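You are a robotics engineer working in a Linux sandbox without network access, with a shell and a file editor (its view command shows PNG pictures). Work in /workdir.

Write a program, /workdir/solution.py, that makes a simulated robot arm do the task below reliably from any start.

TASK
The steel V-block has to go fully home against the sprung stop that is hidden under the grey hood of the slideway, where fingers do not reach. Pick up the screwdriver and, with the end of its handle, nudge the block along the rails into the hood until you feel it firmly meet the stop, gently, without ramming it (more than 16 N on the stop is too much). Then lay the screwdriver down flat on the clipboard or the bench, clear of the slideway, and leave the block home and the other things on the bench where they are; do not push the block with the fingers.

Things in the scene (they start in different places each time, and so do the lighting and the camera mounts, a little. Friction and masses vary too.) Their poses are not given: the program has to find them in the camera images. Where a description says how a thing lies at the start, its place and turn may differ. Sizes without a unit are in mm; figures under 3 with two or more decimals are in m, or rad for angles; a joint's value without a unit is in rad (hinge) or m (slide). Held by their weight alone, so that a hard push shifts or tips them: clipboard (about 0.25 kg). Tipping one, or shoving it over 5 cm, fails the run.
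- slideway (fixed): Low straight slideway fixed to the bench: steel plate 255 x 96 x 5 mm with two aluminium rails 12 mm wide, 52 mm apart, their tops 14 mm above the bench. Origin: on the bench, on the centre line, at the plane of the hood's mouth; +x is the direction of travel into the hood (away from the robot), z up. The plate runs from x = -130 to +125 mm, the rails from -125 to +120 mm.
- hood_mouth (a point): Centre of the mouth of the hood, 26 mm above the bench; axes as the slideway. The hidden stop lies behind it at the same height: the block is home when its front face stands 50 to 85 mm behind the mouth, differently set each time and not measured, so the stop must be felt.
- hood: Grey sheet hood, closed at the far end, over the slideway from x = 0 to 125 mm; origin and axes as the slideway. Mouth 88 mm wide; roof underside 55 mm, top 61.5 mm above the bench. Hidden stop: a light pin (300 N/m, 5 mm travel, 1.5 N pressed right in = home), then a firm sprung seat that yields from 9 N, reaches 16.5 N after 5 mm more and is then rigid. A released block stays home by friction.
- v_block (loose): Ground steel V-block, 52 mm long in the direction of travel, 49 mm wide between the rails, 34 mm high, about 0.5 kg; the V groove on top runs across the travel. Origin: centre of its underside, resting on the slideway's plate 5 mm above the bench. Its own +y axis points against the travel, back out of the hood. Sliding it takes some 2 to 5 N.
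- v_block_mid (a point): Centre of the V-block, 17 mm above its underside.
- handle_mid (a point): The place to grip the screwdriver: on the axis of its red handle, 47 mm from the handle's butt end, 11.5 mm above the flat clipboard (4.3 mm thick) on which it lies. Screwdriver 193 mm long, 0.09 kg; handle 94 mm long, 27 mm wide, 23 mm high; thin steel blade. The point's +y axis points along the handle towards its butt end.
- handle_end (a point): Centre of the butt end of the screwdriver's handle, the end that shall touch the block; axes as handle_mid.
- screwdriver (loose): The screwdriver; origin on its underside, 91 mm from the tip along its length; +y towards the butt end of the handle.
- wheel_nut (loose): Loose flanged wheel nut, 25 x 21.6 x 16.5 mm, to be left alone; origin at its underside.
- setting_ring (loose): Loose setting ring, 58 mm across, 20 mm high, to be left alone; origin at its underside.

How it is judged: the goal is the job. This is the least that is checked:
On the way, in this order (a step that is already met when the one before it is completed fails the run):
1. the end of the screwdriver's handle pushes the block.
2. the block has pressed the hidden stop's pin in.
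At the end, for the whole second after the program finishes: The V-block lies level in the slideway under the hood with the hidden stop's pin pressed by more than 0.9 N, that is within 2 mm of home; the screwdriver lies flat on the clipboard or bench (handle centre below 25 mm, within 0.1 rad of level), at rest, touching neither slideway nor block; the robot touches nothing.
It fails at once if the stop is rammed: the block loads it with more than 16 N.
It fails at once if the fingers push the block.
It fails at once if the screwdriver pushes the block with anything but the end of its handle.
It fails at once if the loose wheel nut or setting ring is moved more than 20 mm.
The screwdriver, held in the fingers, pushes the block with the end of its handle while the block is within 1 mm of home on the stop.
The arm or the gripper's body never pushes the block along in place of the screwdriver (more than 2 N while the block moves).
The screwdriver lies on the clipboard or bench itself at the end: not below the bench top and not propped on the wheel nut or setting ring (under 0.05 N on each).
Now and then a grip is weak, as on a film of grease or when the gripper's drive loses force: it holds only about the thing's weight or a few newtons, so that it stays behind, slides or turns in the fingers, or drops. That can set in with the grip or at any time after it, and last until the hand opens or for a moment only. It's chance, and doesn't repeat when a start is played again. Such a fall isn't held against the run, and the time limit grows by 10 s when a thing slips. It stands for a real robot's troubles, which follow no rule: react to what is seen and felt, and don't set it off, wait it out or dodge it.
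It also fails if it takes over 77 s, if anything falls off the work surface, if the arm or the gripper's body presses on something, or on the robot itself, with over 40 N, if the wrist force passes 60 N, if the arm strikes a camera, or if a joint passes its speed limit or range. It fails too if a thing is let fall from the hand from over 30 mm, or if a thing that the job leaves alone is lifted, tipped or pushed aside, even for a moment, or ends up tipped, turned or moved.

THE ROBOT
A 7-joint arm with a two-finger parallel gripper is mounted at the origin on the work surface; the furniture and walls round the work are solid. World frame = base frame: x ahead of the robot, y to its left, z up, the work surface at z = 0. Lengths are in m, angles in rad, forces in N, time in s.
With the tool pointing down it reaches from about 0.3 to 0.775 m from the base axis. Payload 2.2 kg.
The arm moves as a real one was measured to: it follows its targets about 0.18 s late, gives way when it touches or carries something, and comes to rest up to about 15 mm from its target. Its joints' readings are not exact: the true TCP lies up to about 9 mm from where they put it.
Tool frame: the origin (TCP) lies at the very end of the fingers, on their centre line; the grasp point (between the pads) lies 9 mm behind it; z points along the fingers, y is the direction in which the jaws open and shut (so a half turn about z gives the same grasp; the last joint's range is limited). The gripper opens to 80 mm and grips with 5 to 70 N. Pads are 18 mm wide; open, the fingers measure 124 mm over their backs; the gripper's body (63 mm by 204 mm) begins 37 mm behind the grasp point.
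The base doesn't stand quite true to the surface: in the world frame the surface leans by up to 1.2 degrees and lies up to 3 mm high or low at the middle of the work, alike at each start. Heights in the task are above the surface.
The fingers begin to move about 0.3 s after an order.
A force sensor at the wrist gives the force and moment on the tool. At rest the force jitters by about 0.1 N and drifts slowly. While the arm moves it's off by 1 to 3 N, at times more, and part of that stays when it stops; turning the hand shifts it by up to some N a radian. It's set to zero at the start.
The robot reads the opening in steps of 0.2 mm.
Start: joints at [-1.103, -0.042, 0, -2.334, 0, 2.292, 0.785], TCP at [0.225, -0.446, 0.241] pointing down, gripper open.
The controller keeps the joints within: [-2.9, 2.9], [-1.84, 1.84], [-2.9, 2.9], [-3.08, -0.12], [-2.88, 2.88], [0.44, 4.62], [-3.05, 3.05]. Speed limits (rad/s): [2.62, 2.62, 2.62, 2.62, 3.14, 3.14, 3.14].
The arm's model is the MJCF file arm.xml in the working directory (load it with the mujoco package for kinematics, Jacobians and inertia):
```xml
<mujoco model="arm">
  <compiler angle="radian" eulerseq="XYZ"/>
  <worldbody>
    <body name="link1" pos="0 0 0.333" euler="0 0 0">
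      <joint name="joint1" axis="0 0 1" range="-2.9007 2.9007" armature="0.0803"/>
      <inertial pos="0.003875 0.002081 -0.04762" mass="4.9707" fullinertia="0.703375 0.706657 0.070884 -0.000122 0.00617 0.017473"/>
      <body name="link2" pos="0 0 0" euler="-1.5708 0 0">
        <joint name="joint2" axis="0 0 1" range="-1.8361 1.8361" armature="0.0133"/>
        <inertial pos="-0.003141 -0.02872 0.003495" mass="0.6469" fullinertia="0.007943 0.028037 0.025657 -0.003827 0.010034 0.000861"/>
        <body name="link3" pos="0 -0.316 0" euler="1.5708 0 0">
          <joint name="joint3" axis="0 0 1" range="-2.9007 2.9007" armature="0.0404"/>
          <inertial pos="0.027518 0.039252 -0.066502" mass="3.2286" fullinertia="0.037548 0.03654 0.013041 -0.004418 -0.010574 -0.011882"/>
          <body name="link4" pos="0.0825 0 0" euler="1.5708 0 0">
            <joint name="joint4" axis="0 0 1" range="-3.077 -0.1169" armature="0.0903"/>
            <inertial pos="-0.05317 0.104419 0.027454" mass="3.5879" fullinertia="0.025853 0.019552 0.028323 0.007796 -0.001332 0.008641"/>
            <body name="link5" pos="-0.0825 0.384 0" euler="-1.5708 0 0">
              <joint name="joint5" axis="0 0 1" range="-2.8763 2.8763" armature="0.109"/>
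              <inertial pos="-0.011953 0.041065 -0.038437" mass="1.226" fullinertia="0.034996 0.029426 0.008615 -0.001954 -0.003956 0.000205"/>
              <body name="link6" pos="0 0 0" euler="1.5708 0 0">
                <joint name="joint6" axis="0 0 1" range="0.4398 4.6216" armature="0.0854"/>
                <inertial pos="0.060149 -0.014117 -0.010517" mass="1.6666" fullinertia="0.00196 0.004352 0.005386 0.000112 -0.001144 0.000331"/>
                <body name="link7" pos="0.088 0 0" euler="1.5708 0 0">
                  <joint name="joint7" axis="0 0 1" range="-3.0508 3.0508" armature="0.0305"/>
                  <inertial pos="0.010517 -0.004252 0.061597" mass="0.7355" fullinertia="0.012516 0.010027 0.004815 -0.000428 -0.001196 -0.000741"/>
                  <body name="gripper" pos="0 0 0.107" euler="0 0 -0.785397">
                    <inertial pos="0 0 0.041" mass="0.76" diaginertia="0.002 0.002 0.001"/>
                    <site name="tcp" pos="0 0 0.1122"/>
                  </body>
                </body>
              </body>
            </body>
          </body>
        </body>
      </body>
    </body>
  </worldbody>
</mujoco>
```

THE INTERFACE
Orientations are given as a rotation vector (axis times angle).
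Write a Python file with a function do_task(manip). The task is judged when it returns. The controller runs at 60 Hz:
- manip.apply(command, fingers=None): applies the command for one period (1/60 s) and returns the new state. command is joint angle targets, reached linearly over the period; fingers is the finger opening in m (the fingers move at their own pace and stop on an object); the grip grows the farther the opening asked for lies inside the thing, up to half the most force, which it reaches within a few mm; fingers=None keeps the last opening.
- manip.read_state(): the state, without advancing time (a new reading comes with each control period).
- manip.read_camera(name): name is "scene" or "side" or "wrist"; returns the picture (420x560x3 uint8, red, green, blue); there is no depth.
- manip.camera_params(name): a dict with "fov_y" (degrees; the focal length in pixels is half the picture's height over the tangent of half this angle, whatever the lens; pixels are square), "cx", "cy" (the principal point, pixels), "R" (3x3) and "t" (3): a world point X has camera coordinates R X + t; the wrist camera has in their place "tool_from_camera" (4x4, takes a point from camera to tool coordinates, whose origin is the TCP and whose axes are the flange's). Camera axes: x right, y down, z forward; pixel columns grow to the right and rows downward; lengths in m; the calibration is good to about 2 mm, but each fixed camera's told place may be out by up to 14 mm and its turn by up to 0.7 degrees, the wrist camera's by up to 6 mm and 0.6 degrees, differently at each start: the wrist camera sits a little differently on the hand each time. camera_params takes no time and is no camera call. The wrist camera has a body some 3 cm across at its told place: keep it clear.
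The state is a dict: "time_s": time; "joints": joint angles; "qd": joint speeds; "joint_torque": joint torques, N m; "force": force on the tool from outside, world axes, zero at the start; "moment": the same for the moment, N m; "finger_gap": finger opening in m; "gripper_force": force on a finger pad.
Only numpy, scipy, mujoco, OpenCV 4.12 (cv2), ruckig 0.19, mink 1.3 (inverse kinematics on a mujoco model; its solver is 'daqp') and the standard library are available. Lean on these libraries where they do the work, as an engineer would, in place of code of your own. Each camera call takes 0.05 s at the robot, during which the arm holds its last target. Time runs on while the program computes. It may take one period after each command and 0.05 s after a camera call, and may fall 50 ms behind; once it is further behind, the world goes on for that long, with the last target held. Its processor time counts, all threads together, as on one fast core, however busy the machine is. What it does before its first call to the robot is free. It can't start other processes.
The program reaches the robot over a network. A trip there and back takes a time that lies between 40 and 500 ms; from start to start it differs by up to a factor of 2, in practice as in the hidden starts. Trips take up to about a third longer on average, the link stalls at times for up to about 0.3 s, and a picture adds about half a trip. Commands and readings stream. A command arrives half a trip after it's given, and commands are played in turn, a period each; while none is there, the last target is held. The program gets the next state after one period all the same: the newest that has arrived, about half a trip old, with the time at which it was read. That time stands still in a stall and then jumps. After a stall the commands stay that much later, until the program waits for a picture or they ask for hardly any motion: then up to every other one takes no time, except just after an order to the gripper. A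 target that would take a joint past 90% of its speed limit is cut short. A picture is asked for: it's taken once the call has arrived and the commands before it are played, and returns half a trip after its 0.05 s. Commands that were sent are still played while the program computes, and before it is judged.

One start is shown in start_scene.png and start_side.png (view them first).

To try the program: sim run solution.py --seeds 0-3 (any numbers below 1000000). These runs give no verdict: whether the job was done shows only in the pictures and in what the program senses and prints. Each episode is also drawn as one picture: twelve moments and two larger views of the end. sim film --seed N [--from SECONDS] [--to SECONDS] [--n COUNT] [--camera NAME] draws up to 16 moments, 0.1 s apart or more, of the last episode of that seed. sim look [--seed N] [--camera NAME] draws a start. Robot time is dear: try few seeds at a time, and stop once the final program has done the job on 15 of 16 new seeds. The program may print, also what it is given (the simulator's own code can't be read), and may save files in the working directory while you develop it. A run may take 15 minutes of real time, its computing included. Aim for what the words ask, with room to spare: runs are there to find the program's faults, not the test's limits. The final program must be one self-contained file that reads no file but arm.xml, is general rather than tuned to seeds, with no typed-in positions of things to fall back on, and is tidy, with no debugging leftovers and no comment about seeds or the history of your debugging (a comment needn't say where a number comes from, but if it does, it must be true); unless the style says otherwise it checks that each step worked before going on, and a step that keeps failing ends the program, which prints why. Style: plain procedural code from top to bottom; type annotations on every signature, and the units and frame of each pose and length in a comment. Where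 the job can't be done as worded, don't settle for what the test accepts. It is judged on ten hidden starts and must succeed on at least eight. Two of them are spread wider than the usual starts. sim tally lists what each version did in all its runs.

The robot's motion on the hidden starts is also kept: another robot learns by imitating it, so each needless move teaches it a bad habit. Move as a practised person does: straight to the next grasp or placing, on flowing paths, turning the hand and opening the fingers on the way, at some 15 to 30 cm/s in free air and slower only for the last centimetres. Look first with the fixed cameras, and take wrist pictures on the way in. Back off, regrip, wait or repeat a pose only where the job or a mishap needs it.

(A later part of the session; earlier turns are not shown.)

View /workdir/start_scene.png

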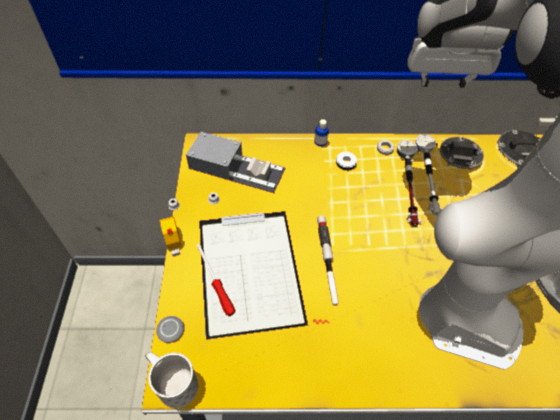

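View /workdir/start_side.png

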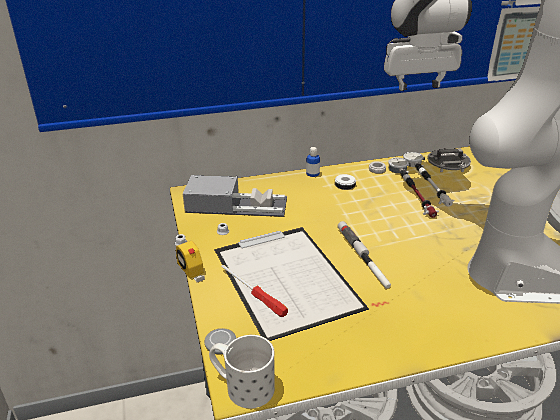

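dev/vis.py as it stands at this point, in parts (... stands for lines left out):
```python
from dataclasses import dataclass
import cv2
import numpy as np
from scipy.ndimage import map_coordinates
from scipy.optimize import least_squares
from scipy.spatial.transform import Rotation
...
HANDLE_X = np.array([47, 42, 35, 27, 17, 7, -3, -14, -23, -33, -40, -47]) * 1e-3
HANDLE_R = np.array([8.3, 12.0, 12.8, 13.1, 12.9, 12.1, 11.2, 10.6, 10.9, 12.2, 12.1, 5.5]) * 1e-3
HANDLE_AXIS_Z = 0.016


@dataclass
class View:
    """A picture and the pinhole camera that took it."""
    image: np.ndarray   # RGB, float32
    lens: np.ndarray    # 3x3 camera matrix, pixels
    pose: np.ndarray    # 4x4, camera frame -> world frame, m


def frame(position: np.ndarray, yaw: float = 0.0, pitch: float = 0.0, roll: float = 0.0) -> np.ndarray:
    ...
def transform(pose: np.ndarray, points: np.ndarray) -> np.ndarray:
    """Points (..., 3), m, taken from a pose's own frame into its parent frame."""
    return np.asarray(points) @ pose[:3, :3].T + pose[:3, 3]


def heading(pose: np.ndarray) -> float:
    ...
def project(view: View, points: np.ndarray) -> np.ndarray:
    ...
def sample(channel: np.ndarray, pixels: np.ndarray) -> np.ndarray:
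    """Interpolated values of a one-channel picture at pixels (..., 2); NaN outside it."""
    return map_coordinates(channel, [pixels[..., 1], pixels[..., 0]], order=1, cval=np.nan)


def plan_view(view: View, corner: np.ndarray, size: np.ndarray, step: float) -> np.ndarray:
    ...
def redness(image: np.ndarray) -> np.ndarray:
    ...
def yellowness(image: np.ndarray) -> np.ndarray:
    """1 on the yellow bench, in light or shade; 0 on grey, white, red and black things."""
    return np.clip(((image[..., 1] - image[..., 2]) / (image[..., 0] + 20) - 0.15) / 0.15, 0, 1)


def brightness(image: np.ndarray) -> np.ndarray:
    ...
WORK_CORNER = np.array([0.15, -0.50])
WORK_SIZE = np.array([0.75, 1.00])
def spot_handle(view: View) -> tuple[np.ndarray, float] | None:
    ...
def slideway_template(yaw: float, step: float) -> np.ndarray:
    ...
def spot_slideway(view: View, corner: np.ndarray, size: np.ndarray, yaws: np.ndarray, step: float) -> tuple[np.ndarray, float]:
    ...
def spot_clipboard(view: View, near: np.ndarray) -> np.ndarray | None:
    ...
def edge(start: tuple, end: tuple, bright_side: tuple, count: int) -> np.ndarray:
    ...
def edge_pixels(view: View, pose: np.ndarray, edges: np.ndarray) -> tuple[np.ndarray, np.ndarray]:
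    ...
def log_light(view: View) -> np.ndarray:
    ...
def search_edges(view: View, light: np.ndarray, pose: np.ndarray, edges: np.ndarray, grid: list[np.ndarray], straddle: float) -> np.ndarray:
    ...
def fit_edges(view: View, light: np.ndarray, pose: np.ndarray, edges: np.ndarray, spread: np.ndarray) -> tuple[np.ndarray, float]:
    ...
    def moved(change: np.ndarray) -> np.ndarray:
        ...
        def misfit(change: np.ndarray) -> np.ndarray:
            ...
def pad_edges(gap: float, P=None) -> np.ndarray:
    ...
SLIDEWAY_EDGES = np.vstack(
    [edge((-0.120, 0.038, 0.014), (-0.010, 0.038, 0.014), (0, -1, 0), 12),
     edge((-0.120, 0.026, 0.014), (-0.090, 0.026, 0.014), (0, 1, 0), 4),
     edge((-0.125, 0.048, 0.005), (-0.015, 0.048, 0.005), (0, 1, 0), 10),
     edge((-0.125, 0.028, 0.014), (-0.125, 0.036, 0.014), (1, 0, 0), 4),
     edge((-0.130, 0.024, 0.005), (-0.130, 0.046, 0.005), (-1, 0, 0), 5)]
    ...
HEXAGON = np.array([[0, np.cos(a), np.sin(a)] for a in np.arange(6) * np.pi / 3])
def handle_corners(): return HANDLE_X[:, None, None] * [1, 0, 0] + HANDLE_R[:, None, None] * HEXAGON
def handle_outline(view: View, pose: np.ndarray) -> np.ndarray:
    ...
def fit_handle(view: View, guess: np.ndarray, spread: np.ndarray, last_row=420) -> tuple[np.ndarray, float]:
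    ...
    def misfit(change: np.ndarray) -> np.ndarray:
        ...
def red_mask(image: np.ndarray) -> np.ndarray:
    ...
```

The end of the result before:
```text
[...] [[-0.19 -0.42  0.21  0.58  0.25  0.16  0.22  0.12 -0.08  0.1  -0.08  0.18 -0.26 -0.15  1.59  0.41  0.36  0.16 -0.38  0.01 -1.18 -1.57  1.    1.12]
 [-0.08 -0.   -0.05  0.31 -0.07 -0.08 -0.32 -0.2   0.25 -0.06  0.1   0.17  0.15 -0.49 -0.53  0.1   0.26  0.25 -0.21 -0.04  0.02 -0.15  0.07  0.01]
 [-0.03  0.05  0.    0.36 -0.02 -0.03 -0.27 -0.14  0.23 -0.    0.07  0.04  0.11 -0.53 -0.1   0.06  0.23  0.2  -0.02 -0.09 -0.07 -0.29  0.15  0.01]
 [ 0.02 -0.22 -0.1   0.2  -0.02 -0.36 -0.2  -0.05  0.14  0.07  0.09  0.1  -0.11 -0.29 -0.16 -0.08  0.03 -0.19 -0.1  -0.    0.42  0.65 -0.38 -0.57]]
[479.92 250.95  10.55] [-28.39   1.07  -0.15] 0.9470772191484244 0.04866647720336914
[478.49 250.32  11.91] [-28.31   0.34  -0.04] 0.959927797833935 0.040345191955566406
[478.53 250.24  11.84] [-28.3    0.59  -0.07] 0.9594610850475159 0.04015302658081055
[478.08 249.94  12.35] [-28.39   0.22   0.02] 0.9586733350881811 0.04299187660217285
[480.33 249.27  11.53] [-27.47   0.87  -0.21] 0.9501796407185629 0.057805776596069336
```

```bash
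cd /workdir; cat > solution.py <<'E'
"""Push the V-block home with the butt of the screwdriver's handle, then lay the screwdriver down.

Lengths are in m, angles in rad, forces in N, times in s. Poses are 4x4 matrices. Frames:
  world     the robot's base frame, as the joint readings give it.
  hand      origin at the TCP; x towards the wrist camera, y along the jaws' travel, z up the fingers.
  handle    origin at the middle of the handle; x towards the butt, z up.
  slideway  origin on the bench under the hood's mouth; x into the hood, z up.
"""
from collections import deque
from collections.abc import Callable
from dataclasses import dataclass
from typing import Any

import cv2
import mink
import mujoco
import numpy as np
import ruckig
from scipy.interpolate import BSpline
from scipy.ndimage import map_coordinates
from scipy.optimize import least_squares
from scipy.spatial.transform import Rotation

# The arm's response, estimated from logged moves.
PERIOD = 1 / 60                                                 # s
LAG = 0.18                                                      # s
JOINT_STIFFNESS = np.diag([30.0, 35, 60, 25, 32, 32, 12])       # N m/rad
TCP_STIFFNESS = 330.0                                           # N/m
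JOINT_FRICTION = np.array([0.8, 1.0, 0.7, 1.1, 1.0, 0.45, 0.48])  # N m
TRIM_GAIN = 2.0                                                 # 1/s
TOOL_IN_HAND = np.diag([1.0, -1, -1, 1])                        # the tool frame in the hand frame

# The handle's outline, m, handle frame: stations along x, and the half-width
# across the corners of its hexagonal section at each.
HANDLE_X = np.array([47, 42, 35, 27, 17, 7, -3, -14, -23, -33, -40, -47]) * 1e-3
HANDLE_R = np.array([8.0, 12.3, 12.9, 13.3, 12.9, 11.9, 11.0, 10.3, 10.3, 12.1, 12.4, 6.3]) * 1e-3
HEXAGON = np.array([[0, np.cos(turn), np.sin(turn)] for turn in np.arange(6) * np.pi / 3])
HANDLE_CORNERS = HANDLE_X[:, None, None] * [1, 0, 0] + HANDLE_R[:, None, None] * HEXAGON
BUTT = np.array([0.047, 0, 0])      # m, handle frame
LYING_HEIGHT = 0.016                # m, of the handle's axis above the bench when on the clipboard

# The part of the bench that is searched: corner and size, m, world x and y.
SEARCH_CORNER = np.array([0.15, -0.50])
SEARCH_SIZE = np.array([0.75, 1.00])

TRAVEL_SPEED = 0.27                 # m/s
NEAR_SPEED = 0.10                   # m/s
PUSH_SPEED = 0.03                   # m/s, while the block cannot yet have reached the stop
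TURN_LEVER = 0.13                   # m of path that one rad of turning counts for
CARRY_HEIGHT = 0.14                 # m, world z of the TCP: the blade passes over the bench's clutter
OPENING = 0.054                     # m, between the fingers
EMPTY_GAP = 0.012                   # m; a smaller gap means that the handle is gone

# The hand leans back over the blade, to keep its body and fingers clear of the hood.
GRASP_POINT = np.array([0.0005, 0, -0.0068])    # m, the TCP in the handle frame
GRASP_LEAN = 0.30                   # rad
PUSH_HEIGHT = 0.025                 # m, slideway z of the butt
PUSH_PITCH = 0.06                   # rad, blade up, to pass over the setting ring
EARLIEST_PIN = -0.007               # m, slideway x of the butt where the pin may first be touched
TCP_LIMIT = -0.004                  # m, slideway x; beyond it the fingers would meet the hood
STOP_LOAD = 6.5                     # N on the stop, beyond the block's sliding drag
ATTEMPTS = 4


class StepFailed(Exception):
    """A step cannot be completed; the message says why."""


@dataclass
class View:
    """A picture and the pinhole camera that took it."""
    image: np.ndarray               # RGB, float32
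    lens: np.ndarray                # 3x3 camera matrix, pixels
    pose: np.ndarray                # the camera in the frame that things are to be found in, m


@dataclass
class Rig:
    """The robot and what is remembered between its control periods."""
    manip: Any
    state: dict
    planned: mink.Configuration     # the arm at its reference
    measured: mink.Configuration    # the arm at its last reading
    reference: np.ndarray           # pose of the hand, m, world frame
    expected: deque                 # joint angles that the lagging arm should have had, rad, newest last
    rubbing: np.ndarray             # direction in which each joint last moved, -1 to 1
    trim: np.ndarray                # rad, integral correction of the joint targets
    camera: np.ndarray              # pose of the wrist camera, m, hand frame
    speed: float = 0.0              # m/s along the path
    trip: float = 0.15              # s, network round trip


@dataclass
class Scene:
    """What is known about the things on the bench."""
    handle: np.ndarray              # pose of the lying screwdriver, m, world frame
    slideway: np.ndarray            # pose, m, world frame
    rest: np.ndarray                # where to lay the handle's middle, m, world frame
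    bottle: np.ndarray | None       # m, world-axes offset of the bottle from the hood's mouth
    held: np.ndarray | None = None  # pose of the gripped handle, m, hand frame
    rear: float | None = None       # m, slideway x that the block's rear face is known to have reached
    drag: float = 4.0               # N that it takes to slide the block
    home: bool = False


# ---------------------------------------------------------------- geometry

def frame(position: Any, yaw: float = 0.0, pitch: float = 0.0, roll: float = 0.0) -> np.ndarray:
    """Pose from a position (m) and angles (rad) in its parent frame; a positive pitch lowers the +x end."""
    pose = np.eye(4)
    pose[:3, :3] = Rotation.from_euler("ZYX", [yaw, pitch, roll]).as_matrix()
    pose[:3, 3] = position
    return pose


def angles(pose: np.ndarray) -> np.ndarray:
    """Yaw, pitch and roll (rad) of a pose in its parent frame."""
    return Rotation.from_matrix(pose[:3, :3]).as_euler("ZYX")


def transform(pose: np.ndarray, points: Any) -> np.ndarray:
    """Points (..., 3), m, taken from a pose's own frame into its parent frame."""
    return np.asarray(points) @ pose[:3, :3].T + pose[:3, 3]


def at_height(pose: np.ndarray, height: float) -> np.ndarray:
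    """A world pose moved straight up or down to a world z, m."""
    return frame([0, 0, height - pose[2, 3]]) @ pose


# ---------------------------------------------------------------- pictures

def lens_matrix(params: dict, rows: int) -> np.ndarray:
    """Camera matrix, pixels, for a picture with that many rows."""
    focal = rows / 2 / np.tan(np.radians(params["fov_y"]) / 2)
    return np.array([[focal, 0, params["cx"]], [0, focal, params["cy"]], [0, 0, 1]])


def project(view: View, points: np.ndarray) -> np.ndarray:
    """Pixels (..., 2) of points (..., 3), m, in the view's frame."""
    rays = (points - view.pose[:3, 3]) @ view.pose[:3, :3] @ view.lens.T
    return rays[..., :2] / np.maximum(rays[..., 2:], 1e-3)


def sample(channel: np.ndarray, pixels: np.ndarray) -> np.ndarray:
    """Interpolated values of a one-channel picture at pixels (..., 2); NaN outside it."""
    return map_coordinates(channel, [pixels[..., 1], pixels[..., 0]], order=1, cval=np.nan)


def plan_view(view: View, corner: np.ndarray, size: np.ndarray, cell: float) -> np.ndarray:
    """The picture laid on a level plane: [row, column] shows corner + cell * (column, row, 0), m, world frame."""
    plane = np.array([[cell, 0, 0], [0, cell, 0], corner - view.pose[:3, 3]]).T
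    return cv2.warpPerspective(view.image, view.lens @ view.pose[:3, :3].T @ plane,
                               tuple(round(side / cell) for side in size),
                               flags=cv2.INTER_LINEAR | cv2.WARP_INVERSE_MAP)


def redness(image: np.ndarray) -> np.ndarray:
    """About 0.5 on the handle, in light or shade; under 0.2 on the bench, paper and metal."""
    return (image[..., 0] - np.maximum(image[..., 1], image[..., 2])) / (image[..., 0] + image[..., 1] + 20)


def yellowness(image: np.ndarray) -> np.ndarray:
    """1 on the yellow bench, in light or shade; 0 on grey, white, red and black things."""
    return np.clip(((image[..., 1] - image[..., 2]) / (image[..., 0] + 20) - 0.15) / 0.15, 0, 1)


def log_brightness(image: np.ndarray) -> np.ndarray:
    """Brightness on a scale where an edge has the same step in light and shade."""
    return np.log((image[..., 0] + image[..., 1]) / 2 + 10)


def blobs(mask: np.ndarray, cell: float, least_area: float) -> list[np.ndarray]:
    """Offsets (n, 2), m, from the plan's corner, of the cells of each blob over least_area (m^2); largest first."""
    _, labels, stats, _ = cv2.connectedComponentsWithStats(mask.astype(np.uint8))
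    areas = stats[1:, cv2.CC_STAT_AREA] * cell ** 2
    return [np.argwhere(labels == index + 1)[:, ::-1] * cell
            for index in np.argsort(-areas) if areas[index] > least_area]


# ---------------------------------------------------------------- finding things roughly

def blade_contrast(view: View, middle: np.ndarray, yaw: float) -> float:
    """How clearly a thin line runs on from a handle whose middle is at a world point (m) towards a world yaw."""
    strip = np.array([[[x, y, 0] for x in np.arange(0.06, 0.13, 0.004)] for y in (-0.008, 0, 0.008)])  # m
    pixels = project(view, np.array([transform(frame(middle, yaw + turn), strip)
                                     for turn in np.arange(-0.15, 0.15, 0.015)]))
    colours = np.nan_to_num(np.stack([sample(view.image[..., channel], pixels) for channel in range(3)], -1))
    ridge = ((colours[:, 1] - colours[:, 0]) * (colours[:, 1] - colours[:, 2])).sum(-1)
    return float(np.sqrt(np.maximum(np.median(ridge, axis=1).max(), 0)))


def spot_handle(view: View) -> tuple[np.ndarray, float] | None:
    """Rough pose of the lying handle (m, world frame) and how sure it is which end is the butt; None if unseen."""
    cell = 0.002  # m
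    corner = np.append(SEARCH_CORNER, LYING_HEIGHT)
    for cells in blobs(redness(plan_view(view, corner, SEARCH_SIZE, cell)) > 0.24, cell, 0.001):
        variances, axes = np.linalg.eigh(np.cov(cells.T))
        width, length = np.sqrt(12 * variances)
        if not (0.015 < width < 0.045 and 0.06 < length < 0.13 and length > 2 * width):
            continue
        middle = corner + np.append(cells.mean(0), 0)
        yaw = np.arctan2(axes[1, 1], axes[0, 1])
        along = (cells - cells.mean(0)) @ axes[:, 1]
        fatter = np.log(np.sum(abs(along - 0.02) < 0.012) / np.sum(abs(along + 0.02) < 0.012))
        blade = np.log((blade_contrast(view, middle, yaw + np.pi) + 10) / (blade_contrast(view, middle, yaw) + 10))
        vote = 4 * np.clip(fatter, -0.2, 0.2) + blade
        return frame(middle, yaw if vote > 0 else yaw + np.pi), abs(vote)
    return None


def slideway_pattern(yaw: float, cell: float, reach: float) -> np.ndarray:
    """Yellowness and brightness weights for a plan that extends by reach (m) round the mouth of a slideway."""
    column, row = np.meshgrid(*[np.arange(-reach, reach + cell / 2, cell)] * 2)
    x = column * np.cos(yaw) + row * np.sin(yaw)  # m, slideway frame
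    y = abs(row * np.cos(yaw) - column * np.sin(yaw))
    plate = (x > -0.13) & (x < 0.12) & (y < 0.048)
    margin = (x > -0.15) & (x < -0.01) & (y < 0.066) & ~plate
    rails = (x > -0.125) & (x < -0.01) & (abs(y - 0.032) < 0.006)
    beside = plate & (x < -0.01) & (y > 0.018) & ~rails
    return np.dstack([margin / margin.sum() - plate / plate.sum(),
                      rails / rails.sum() - beside / beside.sum()]).astype(np.float32)


def spot_slideway(view: View) -> np.ndarray:
    """Rough pose of the slideway, m, world frame."""
    cell, reach = 0.005, 0.17  # m
    plan = plan_view(view, np.append(SEARCH_CORNER - reach, 0.012), SEARCH_SIZE + 2 * reach, cell)
    yellow, light = yellowness(plan), log_brightness(plan)
    features = np.dstack([yellow, 2 * np.clip(light - cv2.blur(light, (5, 5)), -0.3, 0.3) * (1 - yellow)])
    matches = []
    for yaw in np.arange(-0.8, 1.01, 0.08):
        scores = cv2.matchTemplate(features, slideway_pattern(yaw, cell, reach), cv2.TM_CCORR)
        _, score, _, place = cv2.minMaxLoc(scores)
        matches.append((score, place, yaw))
    score, place, yaw = max(matches)
    if score < 0.8:
        raise StepFailed("the slideway is not in the scene camera's picture")
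    return frame(np.append(SEARCH_CORNER + cell * np.array(place), 0), yaw)


def spot_rest(view: View, slideway: np.ndarray) -> np.ndarray:
    """Place for the handle's middle (m, world frame): well inside the clipboard, at its end nearer the slideway."""
    cell = 0.004  # m
    plan = plan_view(view, np.append(SEARCH_CORNER, 0.004), SEARCH_SIZE, cell)
    bench = cv2.morphologyEx((yellowness(plan) > 0.5).astype(np.uint8), cv2.MORPH_OPEN, np.ones((3, 3)))
    outline = cv2.convexHull(np.round(blobs(bench, cell, 0)[0] / cell).astype(np.int32))
    covered = cv2.fillConvexPoly(np.zeros_like(bench), outline, 1) & (1 - bench)
    room = cv2.distanceTransform(covered, cv2.DIST_L2, 5) * cell  # m to the nearest bare bench
    if not 0.08 < room.max() < 0.14:
        raise StepFailed("the clipboard is not in the scene camera's picture")
    places = SEARCH_CORNER + np.argwhere(room > 0.94 * room.max())[:, ::-1] * cell
    nearest = places[np.linalg.norm(places - slideway[:2, 3], axis=1).argmin()]
    return np.append(nearest, LYING_HEIGHT) + 0.025 * slideway[:3, 0]


def spot_bottle(view: View, slideway: np.ndarray) -> np.ndarray | None:
    """Offset (m, world axes) from the hood's mouth to a blue bottle beside the slideway; None if there is none."""
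    cell, reach, shoulder_height = 0.002, 0.20, 0.052  # m
    corner = transform(slideway, [-0.12, 0, shoulder_height]) - [reach, reach, 0]
    plan = plan_view(view, corner, np.full(2, 2 * reach), cell)
    for cells in blobs(plan[..., 2] > 1.5 * plan[..., 0] + 20, cell, 0.0003):
        if np.ptp(cells, axis=0).max() < 0.065:
            return corner + np.append(cells.mean(0), 0) - slideway[:3, 3]
    return None


# ---------------------------------------------------------------- measuring with the wrist camera

def edge(start: tuple, end: tuple, bright_side: tuple, count: int) -> np.ndarray:
    """Rows (point, unit direction from dark to bright) along an edge and its mirror image in y; m, own frame."""
    rows = np.hstack([np.linspace(start, end, count), np.tile(bright_side, (count, 1))])
    return np.vstack([rows, rows * [1, -1, 1, 1, -1, 1]])


def pad_edges(gap: float) -> np.ndarray:
    """Outline of the black finger pads at an opening, as the wrist camera sees it; m, hand frame."""
    y = gap / 2
    return np.vstack([edge((0.0067, y + 0.001, 0.0009), (0.0067, y + 0.009, 0.0009), (1, 0, 0), 6),
                      edge((-0.0095, y + 0.0015, 0.0167), (-0.0095, y + 0.007, 0.0167), (-1, 0, 0), 4),
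                      edge((-0.0042, y - 0.0003, 0.0007), (-0.0068, y - 0.0003, 0.0016), (0, -1, 0), 5),
                      edge((-0.0095, y, 0.011), (-0.0095, y, 0.015), (0, -1, 0), 3)])


def slideway_edges() -> np.ndarray:
    """Sides and ends of the rails and the plate, and rims of the rails' screws; m, slideway frame."""
    screws = [edge(*[(x + side * 0.003, 0.032, 0.014)] * 2, (side, 0, 0), 1)
              for x in (-0.105, -0.055, -0.015) for side in (-1, 1)]
    return np.vstack([edge((-0.120, 0.038, 0.014), (-0.010, 0.038, 0.014), (0, -1, 0), 12),
                      edge((-0.120, 0.026, 0.014), (-0.090, 0.026, 0.014), (0, 1, 0), 4),
                      edge((-0.125, 0.048, 0.005), (-0.015, 0.048, 0.005), (0, 1, 0), 10),
                      edge((-0.125, 0.028, 0.014), (-0.125, 0.036, 0.014), (1, 0, 0), 4),
                      edge((-0.130, 0.026, 0.005), (-0.130, 0.046, 0.005), (-1, 0, 0), 5), *screws])


def search_edges(view: View, light: np.ndarray, pose: np.ndarray, edges: np.ndarray, grid: list) -> np.ndarray:
    """The pose (m, view's frame) with the best contrast across the edges, of a grid of x, y, z and yaw offsets."""
    offsets = np.stack(np.meshgrid(*grid), -1).reshape(-1, 4)
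    turns = Rotation.from_euler("z", offsets[:, 3]).as_matrix().transpose(0, 2, 1)
    centre = edges[:, :3].mean(0)
    sides = []
    for straddle in (0.0015, -0.0015):  # m
        points = (edges[:, :3] + straddle * edges[:, 3:] - centre) @ turns + centre + offsets[:, None, :3]
        sides.append(sample(light, project(view, transform(pose, points))))
    best = offsets[np.nansum(np.clip(sides[0] - sides[1], -0.6, 0.6), axis=1).argmax()]
    return pose @ frame(centre + best[:3], best[3]) @ frame(-centre)


def fit_edges(view: View, light: np.ndarray, pose: np.ndarray, edges: np.ndarray,
              spread: np.ndarray) -> tuple[np.ndarray, float]:
    """A nearly right pose (m, view's frame) refined on the edges, and the share of them that then fit.

    spread is how far x, y, z (m) and yaw, pitch, roll (rad) are expected to change.
    """
    centre = edges[:, :3].mean(0)
    change = np.zeros(6)

    def moved(by: np.ndarray) -> np.ndarray:
        return pose @ frame(centre + by[:3], *by[3:]) @ frame(-centre)

    def misfit(by: np.ndarray) -> np.ndarray:
        across = ((project(view, transform(moved(by), edges[:, :3])) - found) * normals).sum(1)
        return np.append(across[seen], 0.7 * by / spread)

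    for reach in (6, 3):  # pixels
        pixels = project(view, transform(moved(change), edges[:, :3]))
        normals = project(view, transform(moved(change), edges[:, :3] + 1e-3 * edges[:, 3:])) - pixels
        normals /= np.linalg.norm(normals, axis=1, keepdims=True)
        steps = np.arange(-reach - 1, reach + 1.1, 0.25)
        profiles = np.exp(sample(light, pixels[:, None] + steps[:, None] * normals[:, None]))
        slopes = np.nan_to_num(profiles[:, 8:] - profiles[:, :-8])
        seen = slopes.max(1) > 0.12 * profiles.mean(1)
        found = pixels + steps[4:-4][slopes.argmax(1), None] * normals
        fit = least_squares(misfit, change, x_scale=spread, loss="soft_l1", f_scale=0.7, max_nfev=8)
        change = fit.x
    return moved(change), float(np.sum(abs(fit.fun[:-6]) < 1.3) / len(edges))


def calibrate_camera(view: View, gap: float) -> np.ndarray:
    """Pose of the wrist camera (m, hand frame), corrected by where it sees the pads at a finger opening (m)."""
    light = cv2.GaussianBlur(log_brightness(view.image), (0, 0), 0.8)
    edges, shifts = pad_edges(gap), np.arange(-0.008, 0.0081, 0.001)
    pads = search_edges(view, light, np.eye(4), edges, [shifts, shifts, shifts[::2], [0]])
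    pads, share = fit_edges(view, light, pads, edges, np.array([0.003, 0.003, 0.003, 0.004, 0.004, 0.004]))
    return np.linalg.inv(pads) @ view.pose if share > 0.5 else view.pose


def red_mask(image: np.ndarray) -> np.ndarray:
    """Red things, with their borders put halfway between their own colour and that of their surroundings."""
    core = (redness(cv2.blur(image, (3, 3))) > 0.25).astype(np.uint8)
    inner, outer = cv2.erode(core, np.ones((3, 3))), 1 - cv2.dilate(core, np.ones((7, 7)))
    own, ground = (cv2.blur(image * part[..., None], (11, 11))
                   / (cv2.blur(part.astype(np.float32), (11, 11))[..., None] + 1e-6) for part in (inner, outer))
    nearer = cv2.transform((image - own) ** 2 - (image - ground) ** 2, np.ones((1, 3))) < 0
    return inner | (nearer & cv2.dilate(inner, np.ones((7, 7))) & (1 - outer))


def handle_outline(view: View, pose: np.ndarray) -> np.ndarray:
    """Pixels of those corners of the handle, at a pose (m, view's frame), that lie on its silhouette."""
    corners = project(view, transform(pose, HANDLE_CORNERS))
    along = corners[0].mean(0) - corners[-1].mean(0)
    across = corners @ [-along[1], along[0]]
    rings = np.arange(len(corners))
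    ends = [corners[ring][np.argsort(sign * corners[ring] @ along)[-2:]] for ring, sign in ((0, 1), (-1, -1))]
    return np.vstack([corners[rings, across.argmax(1)][1:-1], corners[rings, across.argmin(1)][1:-1], *ends])


def fit_handle(view: View, guess: np.ndarray, spread: np.ndarray) -> tuple[np.ndarray, float]:
    """Pose of the handle (m, view's frame) that fits its red silhouette, and their overlap, 0 to 1.

    spread is how far x, y, z (m) and yaw, pitch, roll (rad) are expected to differ from the guess.
    """
    red = red_mask(view.image)
    if red.sum() < 500:
        return guess, 0.0
    outside = cv2.distanceTransform(1 - red, cv2.DIST_L2, 5) - cv2.distanceTransform(red, cv2.DIST_L2, 5)
    outside = cv2.GaussianBlur(outside - 0.5 * np.sign(outside) - 0.15, (0, 0), 1.2)  # pixels

    def misfit(change: np.ndarray) -> np.ndarray:
        outline = handle_outline(view, guess @ frame(change[:3], *change[3:]))
        return np.append(np.nan_to_num(sample(outside, outline)), 0.7 * change / spread)

    change = least_squares(misfit, np.zeros(6), x_scale=spread, loss="soft_l1", max_nfev=25).x
    pose = guess @ frame(change[:3], *change[3:])
    corners = project(view, transform(pose, HANDLE_CORNERS)).round().astype(np.int32)
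    drawn = np.zeros_like(red)
    for ring in range(len(corners) - 1):
        cv2.fillConvexPoly(drawn, cv2.convexHull(corners[ring:ring + 2].reshape(-1, 2)), 1)
    either = drawn | (red & cv2.dilate(drawn, np.ones((61, 61))))
    return pose, float((drawn & red).sum() / max(either.sum(), 1))


def rail_light(view: View) -> np.ndarray:
    """Log brightness of a wrist picture; NaN where the handle is in the way."""
    light = cv2.GaussianBlur(log_brightness(view.image), (0, 0), 0.8)
    red = (redness(cv2.blur(view.image, (3, 3))) > 0.25).astype(np.uint8)
    light[cv2.dilate(red, np.ones((5, 5))) > 0] = np.nan
    return light


def fit_slideway(view: View, light: np.ndarray, guess: np.ndarray) -> tuple[np.ndarray, float]:
    """Pose of the slideway (m, world frame) from a guess within 4 cm, and the share of its edges that fit."""
    edges, shifts = slideway_edges(), np.arange(-0.04, 0.0401, 0.001)
    pose = search_edges(view, light, guess, edges, [[0], shifts[::2], [-0.012, 0, 0.012], np.linspace(-0.12, 0.12, 9)])
    pose = search_edges(view, light, pose, edges, [shifts, [-0.001, 0.001], [-0.006, 0, 0.006], [-0.01, 0.01]])
    return fit_edges(view, light, pose, edges, np.array([0.005, 0.005, 0.005, 0.03, 0.015, 0.015]))


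def find_block(view: View, light: np.ndarray, slideway: np.ndarray) -> float | None:
    """Slideway x (m) of the block's rear face, where its bright top begins after the dark plate; None if unseen."""
    xs = np.arange(-0.135, -0.005, 0.001)
    strip = np.array([[[x, y, 0.039] for y in np.linspace(-0.018, 0.018, 13)] for x in xs])  # m, slideway frame
    profile = np.ma.median(np.ma.masked_invalid(sample(light, project(view, transform(slideway, strip)))), axis=1)
    windows = np.lib.stride_tricks.sliding_window_view(profile.filled(np.nan), 14)
    rises = np.nan_to_num(windows[:, 7:].mean(1) - windows[:, :7].mean(1))
    if rises.max() < 0.25:
        return None
    first = np.argmax(rises > 0.6 * rises.max())
    return float(xs[first + rises[first:first + 8].argmax() + 7])


# ---------------------------------------------------------------- moving the arm

def hand_pose(arm: mink.Configuration) -> np.ndarray:
    """Pose of the hand, m, world frame."""
    return arm.get_transform_frame_to_world("tcp", "site").as_matrix() @ TOOL_IN_HAND


def connect(manip: Any) -> Rig:
    """Load the arm's model and read the robot's first state."""
    model = mujoco.MjModel.from_xml_path("arm.xml")
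    model.jnt_range[6] = [-2.97, 2.97]  # rad; leaves room for the friction and trim terms
    planned, measured = mink.Configuration(model), mink.Configuration(model)
    state = manip.read_state()
    planned.update(state["joints"])
    measured.update(state["joints"])
    return Rig(manip, state, planned, measured, hand_pose(planned), deque([planned.q] * 60, maxlen=60),
               np.zeros(7), np.zeros(7), TOOL_IN_HAND @ manip.camera_params("wrist")["tool_from_camera"])


def solve_joints(arm: mink.Configuration, pose: np.ndarray) -> np.ndarray:
    """Move the model to a nearby pose of the hand (m, world frame), elbow upright; its joint angles, rad."""
    reach = mink.FrameTask("tcp", "site", position_cost=1.0, orientation_cost=0.2)
    reach.set_target(mink.SE3.from_matrix(pose @ TOOL_IN_HAND))
    elbow = mink.PostureTask(arm.model, cost=np.array([0, 0, 0.004, 0, 0, 0, 0]))
    elbow.set_target(np.zeros(7))
    limits = [mink.ConfigurationLimit(arm.model, gain=0.15)]
    arm.integrate_inplace(mink.solve_ik(arm, [reach, elbow], PERIOD, "daqp", damping=1e-4, limits=limits), PERIOD)
    return arm.q


def expect(rig: Rig) -> None:
    """Advance the model of the arm's lag by one period."""
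    rig.expected.append(rig.expected[-1] + (rig.planned.q - rig.expected[-1]) * PERIOD / LAG)


def step(rig: Rig, pose: np.ndarray, fingers: float | None = None, give: np.ndarray | None = None) -> None:
    """One control period towards a pose of the hand (m, world frame), countering joint friction and sag.

    Along the world direction `give` the arm is left soft: errors there are not trimmed away.
    """
    before = rig.planned.q
    joints = solve_joints(rig.planned, pose)
    rig.reference = pose
    motion = np.tanh((joints - before) / PERIOD / 0.01)
    rig.rubbing += (np.sign(motion) - rig.rubbing) * abs(motion) * PERIOD / 0.12

    expect(rig)
    expected = rig.expected[-1 - round(rig.trip / PERIOD)]
    error = expected - rig.state["joints"]
    jacobian = rig.planned.get_frame_jacobian("tcp", "site")  # tool frame
    if give is not None:
        direction = np.append(give @ (pose @ TOOL_IN_HAND)[:3, :3], np.zeros(3))
        error -= np.linalg.pinv(jacobian) @ direction * (direction @ jacobian @ error)
    slowness = 1 / (1 + (abs(joints - expected).max() / 0.08) ** 4)
    rig.trim = np.clip(rig.trim + TRIM_GAIN * PERIOD * (slowness * error - (1 - slowness) * rig.trim), -0.12, 0.12)

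    stiffness = JOINT_STIFFNESS + TCP_STIFFNESS * jacobian[:3].T @ jacobian[:3]
    command = joints + np.linalg.solve(stiffness, JOINT_FRICTION * rig.rubbing) + rig.trim
    rig.state = rig.manip.apply(np.append(command[:6], np.clip(command[6], -3.03, 3.03)), fingers)
    rig.measured.update(rig.state["joints"])


def hold(rig: Rig, seconds: float, fingers: float | None = None, until: Callable[[], bool] = bool,
         give: np.ndarray | None = None) -> None:
    """Stay at the reference for a time, or until a condition is met."""
    for _ in range(round(seconds / PERIOD)):
        step(rig, rig.reference, fingers, give)
        if until():
            break


def coordinates(pose: np.ndarray) -> np.ndarray:
    """World x, y, z (m) and yaw, pitch, roll (rad) of the hand, with the yaw on the turn that the wrist can reach."""
    yaw, pitch, roll = angles(pose)
    central = np.arctan2(pose[1, 3], pose[0, 3]) + np.pi / 4
    return np.append(pose[:3, 3], [central + (yaw - central + np.pi) % (2 * np.pi) - np.pi, pitch, roll])


def glide(rig: Rig, poses: list[np.ndarray], speed: float, end_speed: float = 0.0, fingers: float | None = None,
          until: Callable[[], bool] = bool, give: np.ndarray | None = None) -> bool:
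    """Move the hand along a smooth curve past the poses (m, world frame) to the last; False if `until` stopped it."""
    knots = np.array([coordinates(pose) for pose in [rig.reference, *poses]])
    joints = rig.planned.q
    knots[0, 3] += 2 * np.pi * round((joints[0] + joints[2] - joints[6] + np.pi / 4 - knots[0, 3]) / (2 * np.pi))
    for index in range(1, len(knots)):
        if np.allclose(poses[index - 1][:3, :3], rig.reference[:3, :3]):
            knots[index, 3] = knots[0, 3]
    degree = min(3, len(poses))
    curve = BSpline(np.pad(np.linspace(0, 1, len(knots) - degree + 1), degree, "edge"), knots, degree)
    shares = np.linspace(0, 1, 600)
    strides = np.linalg.norm(np.diff(curve(shares), axis=0) * np.repeat([1, TURN_LEVER], 3), axis=1)
    lengths = np.append(0, np.cumsum(strides))  # m

    limits, timing = ruckig.InputParameter(1), ruckig.Trajectory(1)
    limits.current_position, limits.current_velocity = [0.0], [rig.speed]
    limits.target_position, limits.target_velocity = [lengths[-1]], [end_speed]
    limits.max_velocity, limits.max_acceleration, limits.max_jerk = [speed], [0.6], [5.0]
    ruckig.Ruckig(1).calculate(limits, timing)
    rig.speed = 0.0
    for time in np.arange(PERIOD, timing.duration + PERIOD, PERIOD):
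        point = curve(np.interp(timing.at_time(min(time, timing.duration))[0][0], lengths, shares))
        step(rig, frame(point[:3], *point[3:]), fingers, give)
        if until():
            return False
    rig.speed = end_speed
    return True


def travel(rig: Rig, goal: np.ndarray, fingers: float | None = None, end_speed: float = 0.0,
           until: Callable[[], bool] = bool) -> bool:
    """Arc over the clutter to a pose of the hand (m, world frame), turning while up; False if `until` stopped it."""
    start = rig.reference
    poses = [goal]
    if np.linalg.norm((coordinates(goal) - coordinates(start))[[0, 1, 3]] * [1, 1, TURN_LEVER]) > 0.06:
        if start[2, 3] < CARRY_HEIGHT:
            poses.insert(0, at_height(start, CARRY_HEIGHT + 0.01))
        if goal[2, 3] < CARRY_HEIGHT - 0.035:
            poses.insert(-1, at_height(goal, CARRY_HEIGHT - 0.01))
    return glide(rig, poses, TRAVEL_SPEED, end_speed, fingers, until)


def take_picture(rig: Rig, name: str) -> np.ndarray:
    """A camera's picture; the rig's state and lag model are brought up to its time."""
    asked = rig.state["time_s"]
    image = rig.manip.read_camera(name).astype(np.float32)
    rig.state = rig.manip.read_state()
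    rig.measured.update(rig.state["joints"])
    for _ in range(round((rig.state["time_s"] - asked) / PERIOD)):
        expect(rig)
    return image


def fixed_view(rig: Rig, name: str) -> View:
    """View of a fixed camera, world frame."""
    params = rig.manip.camera_params(name)
    image = take_picture(rig, name)
    pose = np.linalg.inv(np.vstack([np.column_stack([params["R"], params["t"]]), [0, 0, 0, 1]]))
    return View(image, lens_matrix(params, len(image)), pose)


def hand_view(rig: Rig) -> View:
    """View of the wrist camera, hand frame."""
    image = take_picture(rig, "wrist")
    return View(image, lens_matrix(rig.manip.camera_params("wrist"), len(image)), rig.camera)


def above_palm(view: View) -> View:
    """A wrist view (hand frame) without its lowest rows, which the gripper's body may cover."""
    last_row = project(view, np.array([-0.012, 0, 0.0167]))[1]
    return View(view.image[:round(last_row)], view.lens, view.pose)


def in_world(rig: Rig, view: View) -> View:
    """The wrist view just taken (hand frame), put in the world frame."""
    return View(view.image, view.lens, hand_pose(rig.measured) @ view.pose)


def settle(rig: Rig, until: Callable[[], bool] = bool) -> None:
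    """Let the arm slow down enough for a picture to match the joint readings."""
    hold(rig, 0.6, until=lambda: until() or abs(rig.state["qd"]).max() < 0.25)


def hand_empty(rig: Rig) -> bool:
    """Whether the closed fingers have nothing between them."""
    return rig.state["finger_gap"] < EMPTY_GAP


def feels(rig: Rig, force: float) -> Callable[[], bool]:
    """A test of whether something pushes the hand up by that force (N) more than it does now."""
    now = rig.state["force"][2]
    return lambda: rig.state["force"][2] - now > force


# ---------------------------------------------------------------- the job

def survey(rig: Rig) -> Scene:
    """Find everything roughly with the fixed cameras, and calibrate the wrist camera."""
    times = [rig.state["time_s"]]
    views = []
    for take in (lambda: fixed_view(rig, "scene"), lambda: fixed_view(rig, "side"), lambda: hand_view(rig)):
        views.append(take())
        times.append(rig.state["time_s"])
    rig.trip = float(np.clip(np.median(np.diff(times)) - 0.06, 0.05, 0.7))
    scene_view, side_view, wrist_view = views
    rig.camera = calibrate_camera(wrist_view, rig.state["finger_gap"])

    sightings = [found for found in (spot_handle(scene_view), spot_handle(side_view)) if found is not None]
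    if not sightings:
        raise StepFailed("neither fixed camera shows the screwdriver")
    handle = sightings[0][0]
    if sum(sure * pose[:3, 0] @ handle[:3, 0] for pose, sure in sightings) < 0:
        handle = handle @ frame([0, 0, 0], np.pi)
    slideway = spot_slideway(scene_view)
    return Scene(handle, slideway, spot_rest(scene_view, slideway), spot_bottle(scene_view, slideway))


def search_for_handle(rig: Rig) -> np.ndarray:
    """Rough pose (m, world frame) of a screwdriver that has left the hand."""
    for height in (CARRY_HEIGHT, 0.30):  # m, world z of the TCP
        glide(rig, [at_height(rig.reference, max(height, rig.reference[2, 3] + 0.01))], TRAVEL_SPEED, fingers=OPENING)
        hold(rig, 1.5, until=lambda: rig.state["finger_gap"] > OPENING - 0.003)
        for name in ("scene", "side", "wrist"):
            found = spot_handle(in_world(rig, hand_view(rig)) if name == "wrist" else fixed_view(rig, name))
            if found is not None:
                return found[0]
    raise StepFailed("the screwdriver left the hand and no camera shows it")


def measure_handle(rig: Rig, guess: np.ndarray) -> np.ndarray:
    """Bring the open hand over a lying handle's rough pose and measure its pose; both m, world frame."""
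    spread = np.array([0.02, 0.02, 0.015, 0.2, 0.05, 0.02])
    for _ in range(3):
        yaw = angles(guess)[0]
        travel(rig, frame(guess[:3, 3], yaw) @ frame([-0.025, 0, 0.092], 0, -GRASP_LEAN), OPENING)
        settle(rig)
        view = in_world(rig, above_palm(hand_view(rig)))
        found = spot_handle(view)
        if found is None:
            guess = search_for_handle(rig)
            continue
        pose, overlap = fit_handle(view, found[0], spread)
        if overlap < 0.9:
            flipped = fit_handle(view, found[0] @ frame([0, 0, 0], np.pi), spread)
            pose, overlap = max((pose, overlap), flipped, key=lambda fit: fit[1])
        whole = not np.isnan(sample(view.image[..., 0], handle_outline(view, pose))).any()
        if whole and overlap > 0.85 and pose[:3, 0] @ guess[:3, 0] > 0.85:
            return frame(pose[:3, 3], *angles(pose)[:2])
        guess = pose if overlap > 0.7 else found[0]
    raise StepFailed("the wrist camera cannot make out the screwdriver's handle")


def grasp(rig: Rig, scene: Scene) -> bool:
    """Come down on the measured handle and grip it; whether the fingers hold it."""
    pose = scene.handle @ frame(GRASP_POINT, 0, -GRASP_LEAN)
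    landed = feels(rig, 5.0)
    if not (glide(rig, [pose @ frame([0, 0, 0.055]), pose @ frame([0, 0, 0.02])], TRAVEL_SPEED, 0.06, until=landed)
            and glide(rig, [pose], 0.06, until=landed)):
        rig.reference = at_height(rig.reference, hand_pose(rig.measured)[2, 3])
    hold(rig, 0.1)
    gaps = deque(maxlen=10)

    def shut() -> bool:
        gaps.append(rig.state["finger_gap"])
        return gaps[0] < 0.032 and gaps[0] - gaps[-1] < 0.0003

    hold(rig, 2.5, 0.0, shut)
    if not EMPTY_GAP < rig.state["finger_gap"] < 0.032:
        return False
    scene.held = np.linalg.inv(frame(GRASP_POINT, 0, -GRASP_LEAN))
    return True


def check_grip(rig: Rig, scene: Scene, view: View) -> bool:
    """Measure the handle in a wrist view (hand frame); whether it still sits well enough to push with."""
    if hand_empty(rig):
        return False
    pose, overlap = fit_handle(view, scene.held, np.array([0.02, 0.002, 0.005, 0.03, 0.15, 0.02]))
    if overlap < 0.8:
        return False
    scene.held = frame(pose[:3, 3], *angles(pose)[:2])
    tcp = transform(np.linalg.inv(scene.held), [0, 0, 0])  # m, handle frame
    return tcp[0] < 0.008 and -0.012 < tcp[2] < 0 and -0.1 < angles(pose)[1] - GRASP_LEAN < 0.2


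def push_pose(scene: Scene, x: float, rise: float = 0.0) -> np.ndarray:
    """Pose of the hand (m, world frame) that puts the butt at a slideway x, and `rise` above pushing height (m).

    Beside the bottle the hand rolls about the handle and rises a little, so that its body passes over the cap.
    """
    dodge = 0.0
    if scene.bottle is not None:
        along, aside, _ = scene.bottle @ scene.slideway[:3, :3]  # m, slideway frame
        close = np.clip((0.135 - abs(aside)) / 0.035, 0, 1)
        abreast = np.clip((0.095 - abs(x - 0.06 - along)) / 0.035, 0, 1)
        before_hood = np.clip((0.015 - x) / 0.04, 0.3, 1)
        dodge = np.sign(aside) * min(close, abreast, before_hood)
    butt = frame([x, 0, PUSH_HEIGHT + rise], 0, PUSH_PITCH + 0.09 * abs(dodge), 0.22 * dodge)
    return scene.slideway @ butt @ frame(-BUTT) @ np.linalg.inv(scene.held)


def carry_to_block(rig: Rig, scene: Scene) -> bool:
    """Carry the screwdriver over the rails and measure grip, slideway and block; whether the grip has held."""
    aim = -0.112 if scene.rear is None else min(scene.rear - 0.025, -0.06)  # m, slideway x of the butt
    for _ in range(3):
        if not travel(rig, push_pose(scene, aim, 0.062), until=lambda: hand_empty(rig)):
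            return False
        settle(rig)
        view = above_palm(hand_view(rig))
        if not check_grip(rig, scene, view):
            return False
        view = in_world(rig, view)
        light = rail_light(view)
        slideway, share = fit_slideway(view, light, scene.slideway)
        if share > 0.45:
            scene.slideway = slideway
            if scene.rear is None:
                scene.rear = find_block(view, light, slideway)
        if scene.rear is not None:
            return True
        aim -= 0.015
    raise StepFailed("the wrist camera cannot make out the slideway and the block")


def butt_place(rig: Rig, scene: Scene) -> np.ndarray:
    """Where the butt now is, m, slideway frame."""
    return transform(np.linalg.inv(scene.slideway) @ hand_pose(rig.measured) @ scene.held, BUTT)


def push_home(rig: Rig, scene: Scene) -> bool:
    """Come down behind the block and push it until the stop is felt; whether it was, with the grip still good."""
    along = scene.slideway[:3, 0]
    x = min(scene.rear, EARLIEST_PIN) - 0.009  # m, slideway x of the butt's reference
    landed = feels(rig, 5.0)
    if not glide(rig, [push_pose(scene, x - 0.012, 0.03), push_pose(scene, x - 0.010), push_pose(scene, x)],
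                 NEAR_SPEED, PUSH_SPEED, until=lambda: landed() or hand_empty(rig)):
        return False
    forces = deque(maxlen=5)
    for _ in range(forces.maxlen):
        x += PUSH_SPEED * PERIOD
        step(rig, push_pose(scene, x))
        forces.append(-rig.state["force"] @ along)
    unloaded = np.mean(forces)

    feeling_speed = 0.004 / (rig.trip + LAG)  # m/s; bounds the travel between contact and stopping
    start = checked = butt_place(rig, scene)[0]
    contact, gap = scene.rear, rig.state["finger_gap"]
    times, drags = deque(maxlen=6), []
    rig.speed = 0.0
    while True:
        load = np.mean(forces) - unloaded
        butt = butt_place(rig, scene)[0]
        if contact + 0.01 < butt < EARLIEST_PIN - 0.003:
            drags.append(load)
            scene.drag = float(np.clip(np.median(drags), 2, 5.5)) if len(drags) > 15 else scene.drag
        pressed = (load - scene.drag) / STOP_LOAD
        tcp = transform(np.linalg.inv(scene.slideway), hand_pose(rig.measured)[:3, 3])
        if pressed >= 1 or tcp[0] > TCP_LIMIT or x - butt > 0.06 or hand_empty(rig):
            break
        if butt - checked > 0.028 or abs(rig.state["finger_gap"] - gap) > 0.0009:
            if not check_grip(rig, scene, above_palm(hand_view(rig))):
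                return False
            checked, gap = butt_place(rig, scene)[0], rig.state["finger_gap"]
            scene.rear = max(scene.rear, checked - 0.002)
        speed = np.interp(x, [EARLIEST_PIN - 0.005, EARLIEST_PIN + 0.005], [PUSH_SPEED, feeling_speed])
        times.append(rig.state["time_s"])
        stalled = len(times) == times.maxlen and times[0] == times[-1]
        x += 0 if stalled else speed * np.interp(pressed, [0.3, 1], [1, 0.6]) * PERIOD
        step(rig, push_pose(scene, x), give=along)
        forces.append(-rig.state["force"] @ along)

    gripped = check_grip(rig, scene, above_palm(hand_view(rig)))
    butt = butt_place(rig, scene)[0]
    print(f"push ended with the butt {butt * 1e3:.0f} mm past the mouth: {load:.1f} N, {scene.drag:.1f} N of it drag")
    if gripped:
        scene.rear = max(scene.rear, butt - 0.005)
    return gripped and pressed >= 1 and butt > EARLIEST_PIN and tcp[0] <= TCP_LIMIT


def withdraw(rig: Rig, scene: Scene) -> None:
    """Draw the butt back off the block and out of the hood, and begin to rise."""
    butt = butt_place(rig, scene)
    if butt[2] > 0.065 or abs(butt[1]) > 0.05:
        return
    x = min(butt[0] - 0.015, -0.012)  # m, slideway x of the butt
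    if scene.home:
        poses = [push_pose(scene, x), push_pose(scene, x - 0.012, 0.006), push_pose(scene, x - 0.012, 0.025)]
    else:
        back = frame((x - butt[0]) * scene.slideway[:3, 0]) @ hand_pose(rig.measured)
        poses = [back, at_height(back, back[2, 3] + 0.025)]
    glide(rig, poses, NEAR_SPEED, NEAR_SPEED)


def lay_down(rig: Rig, scene: Scene) -> bool:
    """Carry the screwdriver to the clipboard, set it down by feel and let go; False if it fell on the way."""
    scene.handle = frame(scene.rest, angles(scene.slideway)[0])
    pose = scene.handle @ np.linalg.inv(scene.held)
    height = pose[2, 3]
    if not travel(rig, at_height(pose, height + 0.012), end_speed=0.03, until=lambda: hand_empty(rig)):
        return False
    glide(rig, [at_height(pose, height + 0.003)], 0.03, 0.02)
    glide(rig, [at_height(pose, height - 0.015)], 0.02, until=feels(rig, 2.5), give=np.array([0, 0, 1.0]))
    glide(rig, [at_height(pose, hand_pose(rig.measured)[2, 3])], 0.03, fingers=OPENING, give=np.array([0, 0, 1.0]))
    hold(rig, 2.0, OPENING, lambda: rig.state["finger_gap"] > 0.036)
    return True


def lies_clear(scene: Scene) -> bool:
    """Whether the screwdriver lies flat and well away from the slideway."""
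    axis = [[x, 0, 0] for x in np.linspace(-0.146, 0.047, 10)]  # m, handle frame
    points = transform(np.linalg.inv(scene.slideway) @ scene.handle, axis)
    beside = np.maximum(abs(points[:, 0]) - 0.13, abs(points[:, 1]) - 0.048).min()
    return beside > 0.025 and abs(angles(scene.handle)[1]) < 0.07 and scene.handle[2, 3] < scene.rest[2] + 0.009


def run(rig: Rig) -> None:
    """The job, with a fresh grip after each slip."""
    scene = survey(rig)
    rough = scene.handle
    scene.handle = measure_handle(rig, rough)
    camera_error = scene.handle[:3, 3] - rough[:3, 3]  # m, world axes
    scene.rest = scene.rest + camera_error
    scene.slideway = frame(camera_error * [1, 1, 0]) @ scene.slideway

    for _ in range(ATTEMPTS):
        laid = False
        if grasp(rig, scene):
            if not scene.home:
                scene.home = carry_to_block(rig, scene) and push_home(rig, scene)
                withdraw(rig, scene)
            laid = not hand_empty(rig) and lay_down(rig, scene)
        scene.handle = measure_handle(rig, scene.handle if laid else search_for_handle(rig))
        if scene.home and lies_clear(scene):
            print("the block is home and the screwdriver is laid down")
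            return
        print("gripping again: " + ("the screwdriver lies badly" if scene.home else "the block is not home yet"))
    raise StepFailed(f"not done after {ATTEMPTS} grips")


def do_task(manip: Any) -> None:
    """Entry point."""
    cv2.setNumThreads(1)
    try:
        run(connect(manip))
    except StepFailed as failure:
        print(f"giving up: {failure}")
E
cat > dev/tail.py <<'E'


# ---- development logging
import pickle as _pk, time as _tm
_L = {'steps': [], 'pics': [], 'ev': []}
_rig = [None]
class _M:
    def __init__(s, m): s.m = m
    def __getattr__(s, n): return getattr(s.m, n)
    def apply(s, c, f=None):
        st = s.m.apply(c, f); r = _rig[0]
        _L['steps'].append((r.reference.copy(), np.array(c), f, st, r.trim.copy())); return st
    def read_camera(s, n):
        im = s.m.read_camera(n); _L['pics'].append((n, im, s.m.read_state(), s.m.camera_params(n), _rig[0].camera.copy())); return im
def _fmt(x):
    if isinstance(x, tuple): return ' '.join(_fmt(y) for y in x)
    if isinstance(x, np.ndarray) and x.shape == (4, 4): return f'{(x[:3,3]*1e3).round(1)} {angles(x).round(3)}'
    if isinstance(x, np.ndarray): return str(x.round(3))
    if isinstance(x, float): return f'{x:.3f}'
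    return str(x)[:20]
def _wrap(n):
    f = globals()[n]
    def g(*a, **k):
        t0 = _rig[0].state['time_s']; r = f(*a, **k); s = _rig[0].state
        _L['ev'].append((n, t0, s['time_s'], r if not isinstance(r, Scene) else None, len(_L['steps'])))
        print(f"{t0:5.1f}-{s['time_s']:5.1f} {n}: {_fmt(r)}" + (f" gap {s['finger_gap']*1e3:.1f} F {s['gripper_force']:.0f}" if n in ('grasp', 'check_grip') else '') + (f" trip {_rig[0].trip:.2f} bottle {None if r.bottle is None else (r.bottle@r.slideway[:3,:3]).round(3)} slide {_fmt(r.slideway)} h {_fmt(r.handle)}" if n == 'survey' else ''))
        return r
    globals()[n] = g
for _n in 'survey fit_handle fit_slideway find_block grasp check_grip push_home withdraw lay_down search_for_handle'.split(): _wrap(_n)
_connect = connect
def connect(m):
    _rig[0] = _connect(m); return _rig[0]
_do = do_task
def do_task(m):
    np.set_printoptions(suppress=True)
    try: _do(_M(m))
    finally:
        name = '%06d' % (int(abs(m.camera_params('scene')['t'][0]) * 1e7) % 1000000)
        print('log', name); _pk.dump(_L, open(f'/workdir/data/r_{name}.pkl', 'wb'))
E
cat > dev/go.sh <<'E'
cd /workdir; cat solution.py dev/tail.py $2 > dev/logged.py; sim run dev/logged.py --seeds $1
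E
cat > dev/ik.py <<'E'
import sys,time;sys.path.insert(0,'.')
from solution import *
np.set_printoptions(precision=2,suppress=True,linewidth=200)
class M:
    def __init__(s): s.q=np.array([-1.103,-0.042,0,-2.334,0,2.292,0.785]);s.L=[s.q]
    def read_state(s): return dict(joints=s.q,time_s=0,qd=s.q*0)
    def camera_params(s,n): return {'tool_from_camera':np.eye(4)}
    def apply(s,c,f): s.L.append(r.planned.q);s.q=r.expected[-10];s.e.append(np.linalg.inv(hand_pose(r.planned))@r.reference);return s.read_state()
for pos in ([.4,0.0],[.45,.15],[.52,.27]):
  for yaw in np.r_[np.arange(-2.7,-1.4,.15),-1,0,1,2,3]:
    m=M();m.e=[];r=connect(m);H=frame([*pos,.016],yaw);t=time.time()
    travel(r,H@frame([-.025,0,.092],0,-.3));n=len(m.L);t=(time.time()-t)/n
    glide(r,[H@frame(GRASP_POINT,0,-.3)],.1);hold(r,.3);q=r.planned.q;e=m.e[-1]
    travel(r,frame([.43,-.17,.085],.2,-.24))
    print(pos,round(yaw,2),q,'err',np.linalg.norm(e[:3,3]*1e3).round(1),angles(e),'max',np.abs([x[:3,3] for x in m.e]).max().round(4),'qd',abs(np.diff(m.L,axis=0)).max(0)*60,'T %.1f %.1f  %.1fms'%(n/60,(len(m.L))/60,t*1e3))
E
python dev/ik.py
```

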